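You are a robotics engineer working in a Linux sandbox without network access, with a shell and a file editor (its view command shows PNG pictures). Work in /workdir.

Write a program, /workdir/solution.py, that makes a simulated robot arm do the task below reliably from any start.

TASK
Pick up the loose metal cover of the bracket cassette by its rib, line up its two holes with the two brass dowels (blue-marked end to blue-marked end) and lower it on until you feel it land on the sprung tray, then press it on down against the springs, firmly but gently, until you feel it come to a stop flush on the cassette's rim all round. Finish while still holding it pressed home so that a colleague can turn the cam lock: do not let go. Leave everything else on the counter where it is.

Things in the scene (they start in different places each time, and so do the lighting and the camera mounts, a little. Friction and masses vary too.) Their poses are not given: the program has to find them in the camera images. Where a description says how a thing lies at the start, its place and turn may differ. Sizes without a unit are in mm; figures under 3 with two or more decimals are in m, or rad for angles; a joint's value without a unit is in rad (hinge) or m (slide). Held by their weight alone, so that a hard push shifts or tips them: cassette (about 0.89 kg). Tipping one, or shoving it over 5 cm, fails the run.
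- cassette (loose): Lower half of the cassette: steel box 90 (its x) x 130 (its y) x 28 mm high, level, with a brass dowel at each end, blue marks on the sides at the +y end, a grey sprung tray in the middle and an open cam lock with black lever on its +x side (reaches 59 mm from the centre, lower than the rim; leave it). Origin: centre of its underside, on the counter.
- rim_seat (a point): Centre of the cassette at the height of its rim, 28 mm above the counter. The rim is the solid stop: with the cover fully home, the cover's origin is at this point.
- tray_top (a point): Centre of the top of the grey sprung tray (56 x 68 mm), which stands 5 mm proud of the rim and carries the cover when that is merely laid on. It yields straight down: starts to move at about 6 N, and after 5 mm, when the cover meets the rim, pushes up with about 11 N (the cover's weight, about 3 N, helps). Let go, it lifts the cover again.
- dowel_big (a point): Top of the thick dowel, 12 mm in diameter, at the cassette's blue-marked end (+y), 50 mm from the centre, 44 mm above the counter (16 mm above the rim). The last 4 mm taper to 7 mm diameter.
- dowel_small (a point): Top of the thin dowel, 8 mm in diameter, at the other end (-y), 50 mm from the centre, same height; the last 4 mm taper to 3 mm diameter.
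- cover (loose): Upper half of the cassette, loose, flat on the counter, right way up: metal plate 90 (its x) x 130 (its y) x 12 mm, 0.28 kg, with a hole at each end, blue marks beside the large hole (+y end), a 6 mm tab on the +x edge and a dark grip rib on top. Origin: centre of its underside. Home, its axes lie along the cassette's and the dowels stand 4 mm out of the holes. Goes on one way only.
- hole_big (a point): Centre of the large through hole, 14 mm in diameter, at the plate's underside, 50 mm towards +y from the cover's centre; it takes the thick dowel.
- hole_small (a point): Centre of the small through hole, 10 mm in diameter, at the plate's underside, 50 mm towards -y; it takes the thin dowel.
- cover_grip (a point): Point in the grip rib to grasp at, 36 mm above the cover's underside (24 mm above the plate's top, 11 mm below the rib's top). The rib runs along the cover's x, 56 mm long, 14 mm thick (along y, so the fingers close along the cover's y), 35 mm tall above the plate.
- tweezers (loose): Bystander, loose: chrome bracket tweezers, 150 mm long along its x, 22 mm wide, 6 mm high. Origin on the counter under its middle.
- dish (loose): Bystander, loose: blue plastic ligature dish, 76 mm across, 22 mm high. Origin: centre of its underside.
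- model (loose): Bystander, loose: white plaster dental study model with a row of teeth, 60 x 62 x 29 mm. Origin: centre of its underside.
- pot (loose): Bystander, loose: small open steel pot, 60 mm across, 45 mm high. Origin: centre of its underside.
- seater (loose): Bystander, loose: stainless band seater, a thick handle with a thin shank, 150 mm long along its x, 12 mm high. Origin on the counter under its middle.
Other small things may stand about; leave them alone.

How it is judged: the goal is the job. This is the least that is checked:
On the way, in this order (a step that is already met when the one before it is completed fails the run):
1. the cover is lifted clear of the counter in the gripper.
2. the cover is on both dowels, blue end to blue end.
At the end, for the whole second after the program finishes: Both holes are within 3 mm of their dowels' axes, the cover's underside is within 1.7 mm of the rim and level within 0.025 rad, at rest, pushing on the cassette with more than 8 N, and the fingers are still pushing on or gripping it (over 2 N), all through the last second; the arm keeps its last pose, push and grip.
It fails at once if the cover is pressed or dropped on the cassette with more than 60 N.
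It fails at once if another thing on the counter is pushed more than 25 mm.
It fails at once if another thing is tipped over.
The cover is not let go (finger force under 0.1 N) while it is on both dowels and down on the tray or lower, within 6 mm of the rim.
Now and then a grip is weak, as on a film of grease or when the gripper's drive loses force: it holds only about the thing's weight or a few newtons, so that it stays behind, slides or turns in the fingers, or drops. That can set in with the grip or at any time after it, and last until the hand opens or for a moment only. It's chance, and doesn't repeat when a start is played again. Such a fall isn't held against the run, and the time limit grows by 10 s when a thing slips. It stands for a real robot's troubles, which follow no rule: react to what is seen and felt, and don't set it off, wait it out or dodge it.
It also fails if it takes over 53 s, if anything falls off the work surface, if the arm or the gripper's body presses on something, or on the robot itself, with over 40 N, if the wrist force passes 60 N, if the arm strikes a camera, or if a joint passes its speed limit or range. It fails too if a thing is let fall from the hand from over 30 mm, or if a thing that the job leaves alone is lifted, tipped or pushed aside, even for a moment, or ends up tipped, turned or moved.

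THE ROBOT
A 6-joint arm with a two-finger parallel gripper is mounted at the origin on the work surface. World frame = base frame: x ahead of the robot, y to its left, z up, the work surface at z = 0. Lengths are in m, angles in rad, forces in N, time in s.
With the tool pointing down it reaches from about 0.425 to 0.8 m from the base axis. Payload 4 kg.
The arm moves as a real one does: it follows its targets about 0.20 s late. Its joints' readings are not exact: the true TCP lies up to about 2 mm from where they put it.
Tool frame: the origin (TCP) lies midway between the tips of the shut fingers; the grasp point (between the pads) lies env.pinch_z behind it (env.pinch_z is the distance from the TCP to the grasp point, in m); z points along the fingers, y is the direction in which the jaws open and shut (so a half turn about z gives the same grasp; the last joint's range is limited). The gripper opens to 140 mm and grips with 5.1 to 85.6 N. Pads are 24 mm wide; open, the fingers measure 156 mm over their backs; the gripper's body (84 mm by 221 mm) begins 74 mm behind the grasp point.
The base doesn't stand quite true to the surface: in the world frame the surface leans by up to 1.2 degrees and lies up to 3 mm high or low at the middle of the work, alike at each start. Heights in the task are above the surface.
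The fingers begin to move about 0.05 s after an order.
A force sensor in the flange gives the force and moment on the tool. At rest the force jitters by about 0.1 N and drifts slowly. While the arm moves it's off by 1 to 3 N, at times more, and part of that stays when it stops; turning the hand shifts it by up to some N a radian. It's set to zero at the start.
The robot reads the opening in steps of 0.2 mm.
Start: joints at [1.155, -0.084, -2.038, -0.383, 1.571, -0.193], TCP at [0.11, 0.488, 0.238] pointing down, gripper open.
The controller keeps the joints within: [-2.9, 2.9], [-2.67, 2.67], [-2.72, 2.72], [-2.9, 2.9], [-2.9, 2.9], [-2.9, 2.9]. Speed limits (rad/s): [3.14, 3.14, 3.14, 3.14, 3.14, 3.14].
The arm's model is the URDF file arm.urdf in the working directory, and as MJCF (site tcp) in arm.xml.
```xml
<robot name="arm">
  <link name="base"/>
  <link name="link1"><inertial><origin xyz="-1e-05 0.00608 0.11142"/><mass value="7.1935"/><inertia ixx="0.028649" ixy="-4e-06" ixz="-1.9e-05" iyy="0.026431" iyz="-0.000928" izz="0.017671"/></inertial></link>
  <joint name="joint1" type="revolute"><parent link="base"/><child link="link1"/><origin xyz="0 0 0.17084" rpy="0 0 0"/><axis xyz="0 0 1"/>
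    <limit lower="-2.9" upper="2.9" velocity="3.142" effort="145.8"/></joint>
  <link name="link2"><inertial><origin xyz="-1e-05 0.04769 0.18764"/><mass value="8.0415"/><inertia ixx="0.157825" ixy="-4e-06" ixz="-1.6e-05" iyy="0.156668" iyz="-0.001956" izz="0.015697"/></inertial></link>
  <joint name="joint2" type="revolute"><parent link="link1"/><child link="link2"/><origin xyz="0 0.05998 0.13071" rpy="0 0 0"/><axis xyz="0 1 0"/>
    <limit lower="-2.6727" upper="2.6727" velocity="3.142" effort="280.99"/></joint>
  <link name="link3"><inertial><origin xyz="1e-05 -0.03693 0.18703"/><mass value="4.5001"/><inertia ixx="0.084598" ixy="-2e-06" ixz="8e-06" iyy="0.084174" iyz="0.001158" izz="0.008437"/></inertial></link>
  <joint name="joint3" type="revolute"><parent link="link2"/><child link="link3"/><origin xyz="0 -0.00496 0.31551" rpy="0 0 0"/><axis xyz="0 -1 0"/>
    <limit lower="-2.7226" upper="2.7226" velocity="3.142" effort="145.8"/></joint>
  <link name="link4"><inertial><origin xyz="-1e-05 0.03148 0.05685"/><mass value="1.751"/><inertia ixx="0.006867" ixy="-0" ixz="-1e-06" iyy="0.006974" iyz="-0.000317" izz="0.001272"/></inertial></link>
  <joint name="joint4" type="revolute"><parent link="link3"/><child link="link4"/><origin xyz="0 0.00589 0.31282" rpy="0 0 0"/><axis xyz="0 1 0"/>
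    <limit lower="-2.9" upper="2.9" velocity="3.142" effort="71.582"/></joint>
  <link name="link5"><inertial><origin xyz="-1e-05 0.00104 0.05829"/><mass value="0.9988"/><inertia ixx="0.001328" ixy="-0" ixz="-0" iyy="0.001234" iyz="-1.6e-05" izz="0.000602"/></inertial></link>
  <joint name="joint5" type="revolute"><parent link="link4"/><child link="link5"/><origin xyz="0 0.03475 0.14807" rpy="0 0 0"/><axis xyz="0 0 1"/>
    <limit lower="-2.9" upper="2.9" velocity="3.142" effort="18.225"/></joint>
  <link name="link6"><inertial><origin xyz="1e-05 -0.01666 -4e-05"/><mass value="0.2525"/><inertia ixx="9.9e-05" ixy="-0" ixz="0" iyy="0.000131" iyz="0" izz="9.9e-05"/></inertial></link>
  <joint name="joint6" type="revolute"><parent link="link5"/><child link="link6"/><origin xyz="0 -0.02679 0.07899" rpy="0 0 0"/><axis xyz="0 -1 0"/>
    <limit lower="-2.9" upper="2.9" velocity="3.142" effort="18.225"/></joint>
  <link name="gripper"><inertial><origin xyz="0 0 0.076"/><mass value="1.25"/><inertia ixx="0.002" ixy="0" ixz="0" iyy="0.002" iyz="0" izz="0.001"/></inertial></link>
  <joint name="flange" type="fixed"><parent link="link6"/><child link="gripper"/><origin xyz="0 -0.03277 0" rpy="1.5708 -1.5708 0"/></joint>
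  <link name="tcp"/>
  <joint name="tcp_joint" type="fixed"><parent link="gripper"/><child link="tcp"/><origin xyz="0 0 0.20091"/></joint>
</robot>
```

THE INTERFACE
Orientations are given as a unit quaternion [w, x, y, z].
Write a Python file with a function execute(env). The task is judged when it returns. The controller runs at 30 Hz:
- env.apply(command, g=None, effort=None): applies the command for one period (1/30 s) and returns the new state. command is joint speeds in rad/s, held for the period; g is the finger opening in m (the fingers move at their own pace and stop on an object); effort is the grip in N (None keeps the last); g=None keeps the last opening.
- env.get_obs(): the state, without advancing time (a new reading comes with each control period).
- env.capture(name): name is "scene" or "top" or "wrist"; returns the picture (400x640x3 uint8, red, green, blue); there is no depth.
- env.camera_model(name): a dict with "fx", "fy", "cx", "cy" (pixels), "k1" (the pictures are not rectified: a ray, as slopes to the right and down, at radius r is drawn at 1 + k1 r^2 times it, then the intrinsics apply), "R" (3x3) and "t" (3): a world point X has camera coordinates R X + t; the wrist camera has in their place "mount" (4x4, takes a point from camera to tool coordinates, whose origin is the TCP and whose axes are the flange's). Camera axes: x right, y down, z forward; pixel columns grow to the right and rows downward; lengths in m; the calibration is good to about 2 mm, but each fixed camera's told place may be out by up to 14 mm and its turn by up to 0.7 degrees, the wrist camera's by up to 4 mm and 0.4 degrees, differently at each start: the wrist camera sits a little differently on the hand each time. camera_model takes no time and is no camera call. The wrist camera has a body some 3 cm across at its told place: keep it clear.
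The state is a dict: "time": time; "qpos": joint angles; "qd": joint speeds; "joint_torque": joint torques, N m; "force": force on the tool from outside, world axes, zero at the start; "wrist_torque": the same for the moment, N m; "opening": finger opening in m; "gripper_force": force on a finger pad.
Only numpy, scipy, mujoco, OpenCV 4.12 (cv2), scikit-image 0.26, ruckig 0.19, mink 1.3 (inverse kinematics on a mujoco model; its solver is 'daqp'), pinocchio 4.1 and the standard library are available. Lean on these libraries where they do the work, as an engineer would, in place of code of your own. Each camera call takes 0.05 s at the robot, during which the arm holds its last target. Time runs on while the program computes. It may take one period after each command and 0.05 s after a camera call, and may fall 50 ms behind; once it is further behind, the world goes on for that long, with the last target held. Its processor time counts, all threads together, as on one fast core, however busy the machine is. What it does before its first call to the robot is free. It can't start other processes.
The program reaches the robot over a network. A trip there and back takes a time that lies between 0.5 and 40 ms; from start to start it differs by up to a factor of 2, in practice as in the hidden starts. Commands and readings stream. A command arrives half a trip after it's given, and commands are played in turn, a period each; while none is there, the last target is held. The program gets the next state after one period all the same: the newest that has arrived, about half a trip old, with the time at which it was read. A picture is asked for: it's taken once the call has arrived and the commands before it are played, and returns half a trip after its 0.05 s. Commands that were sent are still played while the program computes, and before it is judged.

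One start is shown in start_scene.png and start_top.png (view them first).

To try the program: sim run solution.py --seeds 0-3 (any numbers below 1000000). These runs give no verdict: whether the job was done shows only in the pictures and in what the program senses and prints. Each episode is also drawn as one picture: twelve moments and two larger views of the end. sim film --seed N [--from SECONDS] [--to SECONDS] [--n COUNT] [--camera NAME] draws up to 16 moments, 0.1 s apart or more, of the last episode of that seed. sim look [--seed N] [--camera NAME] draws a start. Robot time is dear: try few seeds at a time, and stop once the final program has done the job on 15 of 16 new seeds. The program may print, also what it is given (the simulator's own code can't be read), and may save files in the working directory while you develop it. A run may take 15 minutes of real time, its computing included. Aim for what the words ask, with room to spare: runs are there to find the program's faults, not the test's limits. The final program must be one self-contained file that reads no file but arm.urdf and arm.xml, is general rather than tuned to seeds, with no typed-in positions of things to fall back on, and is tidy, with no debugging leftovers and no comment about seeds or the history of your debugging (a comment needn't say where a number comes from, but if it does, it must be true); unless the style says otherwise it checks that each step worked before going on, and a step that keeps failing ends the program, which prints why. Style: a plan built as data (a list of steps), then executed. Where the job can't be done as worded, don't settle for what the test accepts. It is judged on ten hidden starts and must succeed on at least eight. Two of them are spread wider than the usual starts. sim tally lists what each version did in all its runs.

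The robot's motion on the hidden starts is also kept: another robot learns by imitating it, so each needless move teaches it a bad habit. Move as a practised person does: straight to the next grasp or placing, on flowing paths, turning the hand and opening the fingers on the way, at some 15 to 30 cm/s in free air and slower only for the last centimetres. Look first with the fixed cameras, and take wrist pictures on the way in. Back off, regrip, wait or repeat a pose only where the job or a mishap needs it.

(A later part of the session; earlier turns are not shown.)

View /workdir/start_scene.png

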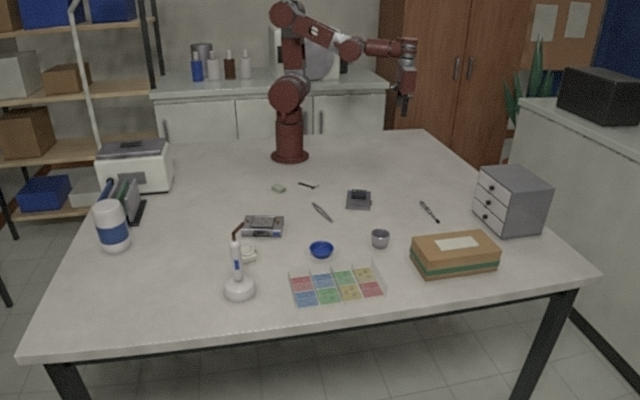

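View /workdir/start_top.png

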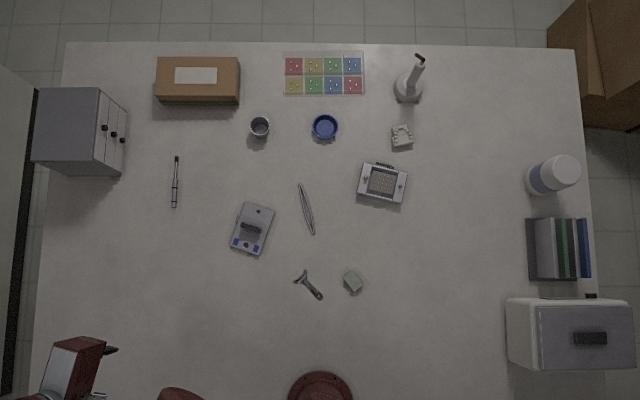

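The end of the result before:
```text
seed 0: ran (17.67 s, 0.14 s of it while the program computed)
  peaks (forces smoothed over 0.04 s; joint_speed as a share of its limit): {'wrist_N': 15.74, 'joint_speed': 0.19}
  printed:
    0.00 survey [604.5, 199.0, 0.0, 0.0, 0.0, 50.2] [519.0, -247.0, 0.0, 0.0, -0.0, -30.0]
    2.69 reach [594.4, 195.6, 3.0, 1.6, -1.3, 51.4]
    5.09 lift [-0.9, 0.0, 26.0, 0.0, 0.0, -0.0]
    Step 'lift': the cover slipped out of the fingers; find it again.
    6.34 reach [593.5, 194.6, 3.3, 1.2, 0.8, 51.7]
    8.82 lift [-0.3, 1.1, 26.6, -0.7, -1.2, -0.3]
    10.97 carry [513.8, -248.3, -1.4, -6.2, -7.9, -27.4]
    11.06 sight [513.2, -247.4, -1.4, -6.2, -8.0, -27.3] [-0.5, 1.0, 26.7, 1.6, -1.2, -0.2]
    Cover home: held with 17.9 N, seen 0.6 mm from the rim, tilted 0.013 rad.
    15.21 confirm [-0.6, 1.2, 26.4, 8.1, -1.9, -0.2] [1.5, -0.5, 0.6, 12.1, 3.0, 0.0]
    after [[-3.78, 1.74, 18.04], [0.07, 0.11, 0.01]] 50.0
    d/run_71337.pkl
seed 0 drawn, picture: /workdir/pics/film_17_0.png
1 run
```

```bash
cd /workdir; cat > lg.py <<'E'
import pickle,sys,numpy as np
np.set_printoptions(precision=2,suppress=True,linewidth=220,floatmode='fixed')
L,P=pickle.load(open(f'd/run_{sys.argv[1]}.pkl','rb'));t0,t1,k=float(sys.argv[2]),float(sys.argv[3]),int(sys.argv[4])
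for i,(st,c,o,x) in enumerate(L):
    if t0<=o['time']<=t1 and i%k==0:
        s=f"{o['time']:.2f} {st:8s} op {o['opening']*1e3:.1f} g {o['gripper_force']:.1f} "
        if 'load' in x: r=x['rim'];print(s,'rim',r[:3,3]*1e3,r[:2,2]*1e3,'err',(x['tool'][:3,3]-x['target'][:3])*1e3,'F',x['load'][0],'M',x['load'][1])
        else: print(s,x['tool'][:3,3]*1e3,'err',(x['tool'][:3,3]-x['target'][:3])*1e3,'F',o['force'],x['drift'][:4]*1e3)
E
python lg.py 71337 3 5.5 2; python lg.py 71337 10.5 17 2
```

View /workdir/pics/film_17_0.png

```text
3.06 descend  op 52.0 g 0.0  [586.74 178.85 153.96] err [-1.39 -3.13 26.39] F [ 4.17 -1.71  0.93] [ 0.21 -2.92  4.83 -3.34]
3.12 descend  op 52.0 g 0.0  [588.44 179.46 148.84] err [-0.99 -5.30 33.53] F [ 3.48 -1.84  0.42] [ 0.31 -2.95  5.23 -3.36]
3.19 descend  op 52.0 g 0.0  [590.24 180.53 141.23] err [-0.54 -7.07 38.58] F [ 3.64 -2.63  1.12] [ 0.37 -2.96  5.59 -3.39]
3.26 descend  op 52.0 g 0.0  [591.58 182.62 131.36] err [-0.47 -7.67 40.61] F [ 4.16 -1.29  0.87] [ 0.36 -2.97  6.01 -3.40]
3.33 descend  op 52.0 g 0.0  [592.51 184.94 119.66] err [-0.60 -7.60 38.90] F [ 4.45 -2.69 -0.11] [ 0.36 -2.96  6.44 -3.42]
3.39 descend  op 52.0 g 0.0  [593.32 187.30 107.51] err [-0.55 -6.85 34.09] F [ 2.78 -1.93  0.15] [ 0.34 -2.96  6.88 -3.43]
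3.46 descend  op 52.0 g 0.0  [593.82 189.60  95.88] err [-0.49 -5.49 27.98] F [ 3.61 -0.92  0.17] [ 0.31 -2.96  7.29 -3.43]
3.52 descend  op 52.0 g 0.0  [593.80 191.51  85.45] err [-0.68 -3.95 22.94] F [ 4.06 -1.32 -1.53] [ 0.28 -2.95  7.56 -3.44]
3.59 descend  op 52.0 g 0.0  [594.07 193.05  77.20] err [-0.44 -2.49 21.17] F [ 3.23 -0.92 -0.91] [ 0.23 -2.95  7.68 -3.43]
3.66 descend  op 52.0 g 0.0  [594.90 194.20  71.01] err [ 0.41 -1.36 22.50] F [ 3.11 -1.78 -0.72] [ 0.17 -2.95  7.78 -3.43]
3.73 descend  op 52.0 g 0.0  [595.87 194.97  65.42] err [ 1.39 -0.60 24.58] F [ 2.80 -1.63  0.21] [ 0.11 -2.96  7.93 -3.42]
3.79 descend  op 52.0 g 0.0  [596.44 195.40  59.07] err [ 1.97 -0.17 24.86] F [ 3.54 -2.02  0.50] [ 0.06 -2.97  8.13 -3.42]
3.86 descend  op 52.0 g 0.0  [596.68 195.61  52.02] err [ 2.22  0.03 22.24] F [ 3.58 -1.63  0.12] [ 0.00 -2.99  8.37 -3.43]
3.92 descend  op 52.0 g 0.0  [596.47 195.66  44.82] err [ 2.01  0.08 16.92] F [ 2.99 -1.14 -0.51] [-0.04 -2.99  8.64 -3.44]
3.99 descend  op 52.0 g 0.0  [595.77 195.62  38.27] err [ 1.30  0.03 10.77] F [ 3.19 -0.73 -0.06] [-0.08 -3.00  8.85 -3.45]
4.06 descend  op 52.0 g 0.0  [595.27 195.60  33.73] err [0.81 0.02 6.23] F [ 3.39 -1.42 -0.29] [-0.11 -3.00  8.97 -3.46]
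4.12 descend  op 52.0 g 0.0  [595.31 195.71  31.47] err [0.85 0.13 3.97] F [ 3.57 -2.16 -0.54] [-0.13 -3.04  9.03 -3.45]
4.19 close    op 52.0 g 0.0  [595.61 195.85  30.64] err [1.15 0.27 3.14] F [ 3.41 -1.62 -0.18] [-0.13 -3.22  9.11 -3.40]
4.26 close    op 50.3 g 0.0  [595.78 195.95  30.26] err [1.32 0.37 2.76] F [ 4.09 -1.78 -0.01] [-0.12 -3.57  9.21 -3.34]
4.33 close    op 39.8 g 0.0  [595.72 195.96  29.87] err [1.26 0.37 2.37] F [ 3.40 -1.49 -0.46] [-0.10 -3.96  9.30 -3.31]
4.39 close    op 26.1 g 0.0  [595.54 195.93  29.44] err [1.08 0.35 1.94] F [ 3.26 -1.56 -0.40] [-0.08 -4.25  9.36 -3.35]
4.46 close    op 13.7 g 50.0  [595.39 195.86  29.08] err [0.93 0.28 1.58] F [ 4.78 -2.75  0.05] [-0.06 -4.45  9.40 -3.44]
4.53 close    op 13.7 g 50.0  [595.47 195.88  29.02] err [1.01 0.29 1.52] F [ 2.89 -1.20  1.98] [-0.02 -4.58  9.42 -3.60]
4.59 lift     op 13.7 g 50.0  [595.54 195.89  29.02] err [1.08 0.30 1.32] F [ 2.50 -1.78  3.47] [ 0.00 -4.70  9.46 -3.79]
4.66 lift     op 13.9 g 21.1  [595.59 195.91  28.95] err [ 1.12  0.32 -0.13] F [ 3.78 -1.41  2.42] [ 0.02 -4.82  9.53 -3.99]
4.72 lift     op 14.1 g 8.2  [595.14 195.61  28.36] err [ 0.68  0.03 -4.46] F [ 4.12 -1.59  0.66] [ 0.05 -4.88  9.59 -4.18]
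4.79 lift     op 14.1 g 7.8  [594.46 195.48  27.97] err [ -0.00  -0.10 -11.65] F [ 4.10 -1.82  0.10] [ 0.05 -4.84  9.57 -4.35]
4.86 lift     op 14.1 g 7.8  [593.00 195.35  28.37] err [ -1.46  -0.24 -20.64] F [ 3.66 -2.04 -2.30] [ 0.05 -4.71  9.50 -4.38]
4.92 lift     op 14.1 g 7.8  [592.41 195.19  31.96] err [ -2.05  -0.39 -27.92] F [ 3.49 -1.49 -2.20] [ 0.07 -4.66  9.29 -4.36]
4.99 lift     op 13.9 g 7.8  [592.82 195.47  39.13] err [ -1.64  -0.12 -31.88] F [ 4.12 -1.36 -1.46] [ 0.08 -4.65  9.05 -4.34]
5.06 lift     op 12.2 g 5.9  [593.15 195.64  48.17] err [ -1.31   0.06 -33.07] F [ 3.24 -2.08 -2.03] [ 0.12 -4.65  8.84 -4.32]
5.12 lift     op 3.0 g 0.0  [593.91 195.53  58.57] err [ -0.55  -0.06 -30.47] F [ 2.19 -2.02 -1.28] [ 0.15 -4.66  8.67 -4.31]
5.19 lift     op 0.7 g 0.0  [594.52 195.80  69.19] err [  0.06   0.22 -23.77] F [ 3.13 -2.84 -0.26] [ 0.15 -4.67  8.60 -4.30]
5.26 lift     op 0.4 g 0.0  [595.05 195.90  78.77] err [  0.59   0.32 -15.76] F [ 3.70 -2.31  0.73] [ 0.19 -4.68  8.58 -4.30]
5.33 lift     op 0.4 g 0.0  [595.46 195.90  86.16] err [ 1.00  0.32 -8.63] F [ 3.32 -1.43 -0.40] [ 0.21 -4.70  8.58 -4.30]
5.39 let go   op 0.4 g 0.0  [595.35 195.98  90.54] err [ 0.89  0.40 -4.25] F [ 3.39 -1.04  0.23] [ 0.24 -4.72  8.60 -4.32]
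5.46 let go   op 6.7 g 0.0  [594.84 195.80  92.35] err [ 0.38  0.21 -2.44] F [ 3.15 -2.08  0.07] [ 0.27 -4.73  8.61 -4.40]
10.64 carry    op 13.7 g 50.0  [ 487.59 -156.06   96.30] err [11.04 31.43  1.44] F [  6.50 -15.80  -3.01] [ 0.35 -5.32  8.69 -4.22]
10.71 carry    op 13.7 g 50.0  [ 484.50 -165.32   96.26] err [12.54 34.21  1.73] F [  6.99 -11.01  -2.04] [ 0.33 -5.48  8.89 -4.10]
10.78 carry    op 13.7 g 50.0  [ 481.01 -175.58   96.30] err [13.74 33.63  2.28] F [  5.67 -11.92  -2.20] [ 0.33 -5.71  8.99 -3.98]
10.84 carry    op 13.7 g 50.0  [ 476.94 -186.84   96.19] err [13.51 29.11  2.68] F [  6.26 -12.55  -3.76] [ 0.33 -6.03  8.97 -3.91]
10.91 carry    op 13.7 g 50.0  [ 472.84 -197.23   95.86] err [11.50 22.12  2.64] F [  7.57 -12.78  -3.41] [ 0.33 -6.38  8.87 -3.89]
10.97 carry    op 13.7 g 50.0  [ 468.89 -206.55   95.69] err [ 8.03 13.72  2.53] F [  6.14 -13.78  -2.55] [ 0.32 -6.68  8.87 -3.87]
11.12 line up  op 13.7 g 50.0  [ 462.87 -216.87   93.71] err [1.85 3.53 0.60] F [  5.46 -13.08  -3.20] [ 0.30 -6.88  8.86 -3.89]
11.19 line up  op 13.7 g 50.0  [ 461.94 -218.32   93.17] err [-0.26  2.68  0.44] F [  5.57 -12.11  -3.39] [ 0.33 -6.88  8.84 -3.89]
11.26 line up  op 13.7 g 50.0  [ 461.63 -219.07   92.83] err [-3.76  3.56  1.12] F [  5.72 -12.77  -2.74] [ 0.48 -6.78  8.87 -3.90]
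11.32 line up  op 13.7 g 50.0  [ 461.65 -219.41   91.99] err [-9.08  5.97  1.99] F [  4.85 -12.09  -3.37] [ 0.72 -6.66  8.89 -3.93]
11.39 line up  op 13.7 g 50.0  [ 463.25 -220.44   91.17] err [-14.04   8.30   3.26] F [  5.33 -11.57  -2.95] [ 0.91 -6.59  8.85 -3.94]
11.46 line up  op 13.7 g 50.0  [ 466.64 -222.97   90.38] err [-17.50   9.28   4.65] F [  6.04 -12.40  -3.24] [ 1.01 -6.56  8.85 -3.97]
11.53 line up  op 13.7 g 50.0  [ 471.49 -226.07   89.10] err [-19.50   9.69   5.55] F [  5.32 -12.16  -3.28] [ 0.96 -6.53  8.86 -4.04]
11.59 line up  op 13.7 g 50.0  [ 477.35 -229.34   87.40] err [-20.49   9.93   6.05] F [  5.45 -11.66  -2.28] [ 0.86 -6.51  8.87 -4.19]
11.66 line up  op 13.7 g 50.0  [ 483.49 -232.66   85.32] err [-20.83   9.94   6.03] F [  6.10 -12.78  -2.22] [ 0.76 -6.49  8.89 -4.39]
11.72 line up  op 13.7 g 50.0  [ 489.80 -235.91   82.96] err [-19.67   9.34   5.32] F [  6.16 -12.73  -2.20] [ 0.65 -6.46  8.90 -4.53]
11.79 line up  op 13.7 g 50.0  [ 496.13 -239.16   80.70] err [-16.28   7.59   3.99] F [  6.07 -12.53  -3.23] [ 0.55 -6.44  8.90 -4.64]
11.86 line up  op 13.7 g 50.0  [ 501.85 -242.10   78.60] err [-11.59   5.18   2.22] F [  5.90 -12.78  -2.75] [ 0.44 -6.42  8.91 -4.74]
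11.93 line up  op 13.7 g 50.0  [ 506.26 -244.33   76.88] err [-7.30  3.01  0.54] F [  7.04 -12.97  -2.84] [ 0.32 -6.39  8.92 -4.84]
11.99 line up  op 13.7 g 50.0  [ 509.14 -245.64   75.77] err [-4.43  1.70 -0.57] F [  6.58 -12.47  -3.39] [ 0.20 -6.33  8.92 -4.92]
12.06 line up  op 13.7 g 50.0  [ 510.91 -246.30   75.38] err [-2.65  1.04 -0.96] F [  6.38 -11.92  -3.48] [ 0.10 -6.22  8.89 -4.99]
12.12 line up  op 13.7 g 50.0  [ 511.96 -246.67   75.36] err [-1.61  0.67 -0.98] F [  6.50 -12.45  -2.94] [ 0.03 -6.12  8.76 -5.06]
12.19 lower    op 13.7 g 50.0  rim [-1.40 -0.08 22.09] [ 1.96 -0.56] err [-0.97  0.49 -0.32] F [-0.06  0.12  0.21] M [-0.02 -0.01  0.00]
12.26 lower    op 13.7 g 50.0  rim [-0.91  0.04 22.22] [ 1.63 -0.51] err [-0.60  0.34  0.88] F [-0.29  0.05 -0.01] M [-0.00 -0.06  0.00]
12.32 lower    op 13.7 g 50.0  rim [-0.55  0.07 22.29] [ 1.27 -0.46] err [-0.37  0.26  1.80] F [-0.24  0.20  0.11] M [-0.04 -0.04 -0.00]
12.39 lower    op 13.7 g 50.0  rim [-0.51  0.13 21.82] [ 1.82 -0.51] err [-0.42  0.35  2.09] F [0.01 0.10 0.18] M [-0.02 -0.00 -0.00]
12.46 lower    op 13.7 g 50.0  rim [-0.61  0.17 20.90] [ 2.35 -0.60] err [-0.34  0.32  2.30] F [-0.13 -0.04 -0.23] M [ 0.01 -0.02 -0.00]
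12.53 lower    op 13.7 g 50.0  rim [-0.37  0.15 20.12] [ 1.87 -0.55] err [-0.12  0.15  2.61] F [0.12 0.00 0.09] M [-0.00  0.02 -0.00]
12.59 lower    op 13.7 g 50.0  rim [-0.08  0.10 19.34] [ 1.24 -0.44] err [0.04 0.03 2.82] F [0.25 0.00 0.08] M [-0.00  0.04  0.00]
12.66 lower    op 13.7 g 50.0  rim [ 0.10  0.04 18.45] [ 0.88 -0.27] err [ 0.21 -0.14  3.05] F [ 0.00 -0.04 -0.05] M [ 0.01  0.00 -0.00]
12.72 lower    op 13.7 g 50.0  rim [ 0.35 -0.03 17.64] [ 0.31 -0.07] err [ 0.37 -0.30  3.29] F [ 0.00 -0.29  0.08] M [ 0.07 -0.00  0.00]
12.79 lower    op 13.7 g 50.0  rim [ 0.54 -0.08 16.78] [-0.21  0.07] err [ 0.38 -0.33  3.38] F [-0.05 -0.17  0.35] M [ 0.04 -0.02 -0.01]
12.86 lower    op 13.7 g 50.0  rim [ 0.40 -0.09 15.65] [-0.01  0.10] err [ 0.20 -0.21  3.23] F [ 0.19 -0.04  0.00] M [ 0.01  0.04 -0.01]
12.93 lower    op 13.7 g 50.0  rim [ 0.15 -0.04 14.41] [0.45 0.06] err [ 0.04 -0.10  3.10] F [-0.20 -0.58 -0.07] M [ 0.13 -0.04 -0.00]
12.99 lower    op 13.7 g 50.0  rim [ 0.04 -0.02 13.30] [0.56 0.06] err [-0.02 -0.06  3.08] F [ 0.10 -0.76  0.14] M [ 0.16  0.03 -0.01]
13.06 lower    op 13.7 g 50.0  rim [-0.01 -0.03 12.24] [0.57 0.08] err [-0.06 -0.05  3.09] F [ 0.08 -0.95  0.14] M [ 0.21  0.02 -0.00]
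13.12 lower    op 13.7 g 50.0  rim [-0.05 -0.02 11.14] [0.61 0.08] err [-0.09 -0.01  3.06] F [ 0.18 -0.24  0.11] M [ 0.05  0.04 -0.00]
13.19 lower    op 13.7 g 50.0  rim [-0.10 -0.01 10.05] [0.68 0.09] err [-0.11 -0.01  3.05] F [-0.02 -0.40  0.31] M [ 0.09 -0.00  0.00]
13.26 lower    op 13.7 g 50.0  rim [-0.11 -0.03  8.99] [0.70 0.10] err [-0.11  0.01  2.96] F [-0.10 -0.48  0.14] M [ 0.10 -0.02 -0.00]
13.32 lower    op 13.7 g 50.0  rim [-0.13 -0.02  7.91] [0.71 0.07] err [-0.13  0.03  2.70] F [-0.22 -0.62 -0.24] M [ 0.12 -0.04 -0.00]
13.39 lower    op 13.7 g 50.0  rim [-0.15 -0.03  6.84] [0.80 0.08] err [-0.16  0.02  2.34] F [-0.36 -0.67 -0.00] M [ 0.14 -0.06  0.00]
13.46 lower    op 13.7 g 50.0  rim [-0.18 -0.02  5.84] [0.84 0.08] err [-0.08 -0.02  2.07] F [-0.22 -0.19  0.18] M [ 0.04 -0.03  0.00]
13.53 lower    op 13.7 g 50.0  rim [ 0.37 -0.22  5.59] [-0.70  0.87] err [ 0.46 -0.55  2.58] F [-1.38  0.52  3.28] M [-0.03 -0.04 -0.02]
13.59 press    op 13.7 g 50.0  rim [ 0.84 -0.33  5.36] [-2.11  1.07] err [ 0.63 -0.69  2.54] F [-1.12  0.38  5.54] M [ 0.05  0.10 -0.01]
13.66 press    op 13.7 g 50.0  rim [ 0.94 -0.33  4.83] [-2.28  1.19] err [ 0.63 -0.70  2.27] F [-1.26  0.15  6.13] M [0.12 0.19 0.01]
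13.72 press    op 13.7 g 50.0  rim [ 0.93 -0.34  4.25] [-2.12  1.11] err [ 0.60 -0.66  2.05] F [-0.87  0.10  6.82] M [0.12 0.25 0.01]
13.79 press    op 13.7 g 50.0  rim [ 0.93 -0.33  3.77] [-1.90  1.04] err [ 0.55 -0.65  1.91] F [-0.74 -0.13  7.07] M [0.11 0.20 0.00]
13.86 press    op 13.7 g 50.0  rim [ 0.88 -0.34  3.31] [-1.43  0.97] err [ 0.53 -0.62  1.84] F [-0.00 -0.55  7.66] M [0.11 0.18 0.00]
13.93 press    op 13.7 g 50.0  rim [ 0.85 -0.34  2.95] [-1.04  0.88] err [ 0.48 -0.61  1.78] F [ 0.75 -0.81  8.12] M [0.04 0.16 0.01]
13.99 press    op 13.7 g 50.0  rim [ 0.81 -0.31  2.53] [-0.43  0.88] err [ 0.50 -0.62  1.73] F [ 0.40 -1.10  8.86] M [0.06 0.08 0.02]
14.06 press    op 13.7 g 50.0  rim [ 0.83 -0.32  2.20] [0.05 0.88] err [ 0.52 -0.62  1.69] F [ 0.05 -0.65  9.03] M [0.05 0.14 0.01]
14.12 press    op 13.7 g 50.0  rim [ 0.84 -0.32  1.89] [0.49 0.89] err [ 0.53 -0.62  1.67] F [-0.30 -0.30  9.14] M [0.00 0.16 0.01]
14.19 press    op 13.7 g 50.0  rim [ 0.87 -0.32  1.61] [0.83 0.87] err [ 0.53 -0.64  1.68] F [-0.28 -0.35  9.38] M [0.01 0.20 0.01]
14.26 press    op 13.7 g 50.0  rim [ 0.88 -0.31  1.34] [1.19 0.88] err [ 0.53 -0.64  1.68] F [-0.38 -0.46  9.73] M [0.03 0.20 0.01]
14.32 press    op 13.7 g 50.0  rim [ 0.87 -0.31  1.05] [1.62 0.99] err [ 0.53 -0.63  1.66] F [-0.56 -0.39  9.86] M [0.03 0.19 0.02]
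14.39 press    op 13.7 g 50.0  rim [ 0.88 -0.31  0.78] [2.00 1.14] err [ 0.54 -0.63  1.67] F [-0.77 -0.36 10.04] M [0.07 0.20 0.02]
14.46 press    op 13.7 g 50.0  rim [ 0.89 -0.31  0.51] [2.43 1.36] err [ 0.58 -0.65  1.72] F [-1.13 -0.32 10.35] M [0.11 0.20 0.01]
14.53 press    op 13.7 g 50.0  rim [ 0.97 -0.26  0.39] [2.68 1.63] err [ 0.68 -0.63  1.86] F [-1.98  0.44 12.32] M [0.13 0.29 0.02]
14.59 press    op 13.7 g 50.0  rim [ 1.06 -0.26  0.33] [2.94 2.02] err [ 0.90 -0.74  2.00] F [-3.88  1.47 15.15] M [0.15 0.29 0.03]
14.66 press    op 13.7 g 50.0  rim [ 1.30 -0.29  0.33] [2.98 2.13] err [ 1.18 -0.88  2.10] F [-3.89  1.53 15.41] M [0.15 0.30 0.02]
14.72 press    op 13.7 g 50.0  rim [ 1.48 -0.28  0.32] [3.28 2.28] err [ 1.43 -1.01  2.22] F [-4.15  1.72 16.15] M [0.13 0.26 0.01]
14.79 press    op 13.7 g 50.0  rim [ 1.60 -0.30  0.33] [3.71 2.33] err [ 1.62 -1.11  2.30] F [-4.14  1.74 16.62] M [0.14 0.26 0.01]
14.86 press    op 13.7 g 50.0  rim [ 1.66 -0.32  0.32] [4.30 2.37] err [ 1.77 -1.17  2.36] F [-4.15  1.88 17.05] M [0.10 0.23 0.01]
14.93 press    op 13.7 g 50.0  rim [ 1.68 -0.33  0.33] [4.84 2.34] err [ 1.92 -1.25  2.45] F [-4.26  1.84 17.45] M [0.10 0.17 0.01]
14.99 press    op 13.7 g 50.0  rim [ 1.68 -0.33  0.33] [5.28 2.34] err [ 2.05 -1.31  2.51] F [-4.09  2.01 17.56] M [0.06 0.19 0.01]
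15.06 press    op 13.7 g 50.0  rim [ 1.66 -0.31  0.32] [5.57 2.32] err [ 2.16 -1.38  2.56] F [-4.01  1.96 17.94] M [0.06 0.17 0.01]
15.21 confirm  op 13.7 g 50.0  rim [ 1.55 -0.45  0.60] [12.13  3.03] err [ 2.22 -1.41  2.59] F [-3.86  2.03 17.96] M [0.01 0.13 0.01]
15.28 after    op 13.7 g 50.0  rim [ 1.54 -0.46  0.60] [12.14  3.03] err [ 2.23 -1.43  2.59] F [-3.63  1.79 17.83] M [0.05 0.15 0.01]
15.34 after    op 13.7 g 50.0  rim [ 1.55 -0.46  0.60] [12.14  3.02] err [ 2.24 -1.40  2.61] F [-3.65  1.74 17.95] M [0.06 0.15 0.01]
15.41 after    op 13.7 g 50.0  rim [ 1.53 -0.45  0.58] [12.17  3.01] err [ 2.24 -1.39  2.61] F [-3.74  1.80 17.88] M [0.06 0.12 0.00]
15.47 after    op 13.7 g 50.0  rim [ 1.54 -0.45  0.61] [12.15  3.04] err [ 2.24 -1.42  2.62] F [-3.75  1.71 18.05] M [0.07 0.12 0.01]
15.54 after    op 13.7 g 50.0  rim [ 1.53 -0.46  0.60] [12.15  3.02] err [ 2.22 -1.41  2.59] F [-3.69  1.67 17.79] M [0.08 0.14 0.01]
15.61 after    op 13.7 g 50.0  rim [ 1.54 -0.44  0.60] [12.13  3.01] err [ 2.25 -1.41  2.61] F [-3.72  1.74 18.16] M [0.07 0.13 0.01]
15.68 after    op 13.7 g 50.0  rim [ 1.52 -0.44  0.59] [12.17  3.02] err [ 2.23 -1.40  2.60] F [-3.82  1.66 17.86] M [0.09 0.10 0.01]
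15.74 after    op 13.7 g 50.0  rim [ 1.57 -0.46  0.63] [12.07  3.04] err [ 2.23 -1.40  2.61] F [-3.54  1.80 18.08] M [0.05 0.17 0.01]
15.81 after    op 13.7 g 50.0  rim [ 1.54 -0.45  0.59] [12.15  3.03] err [ 2.21 -1.42  2.59] F [-3.71  1.74 17.79] M [0.07 0.13 0.01]
15.88 after    op 13.7 g 50.0  rim [ 1.54 -0.44  0.61] [12.13  2.99] err [ 2.21 -1.40  2.58] F [-3.69  1.66 17.84] M [0.09 0.14 0.01]
15.94 after    op 13.7 g 50.0  rim [ 1.54 -0.45  0.59] [12.14  3.02] err [ 2.24 -1.41  2.60] F [-3.76  1.85 18.02] M [0.04 0.13 0.01]
16.01 after    op 13.7 g 50.0  rim [ 1.54 -0.44  0.61] [12.13  3.03] err [ 2.23 -1.41  2.60] F [-3.78  1.97 17.94] M [0.02 0.12 0.01]
16.07 after    op 13.7 g 50.0  rim [ 1.53 -0.43  0.59] [12.16  3.02] err [ 2.22 -1.40  2.57] F [-3.68  1.71 17.93] M [0.07 0.14 0.01]
16.14 after    op 13.7 g 50.0  rim [ 1.56 -0.45  0.62] [12.09  3.04] err [ 2.24 -1.41  2.60] F [-3.79  1.71 17.88] M [0.07 0.11 0.01]
16.21 after    op 13.7 g 50.0  rim [ 1.54 -0.45  0.60] [12.14  3.03] err [ 2.23 -1.42  2.60] F [-3.66  1.81 18.01] M [0.05 0.15 0.01]
16.27 after    op 13.7 g 50.0  rim [ 1.54 -0.45  0.60] [12.14  3.01] err [ 2.23 -1.42  2.60] F [-3.87  1.73 17.95] M [0.07 0.10 0.01]
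```

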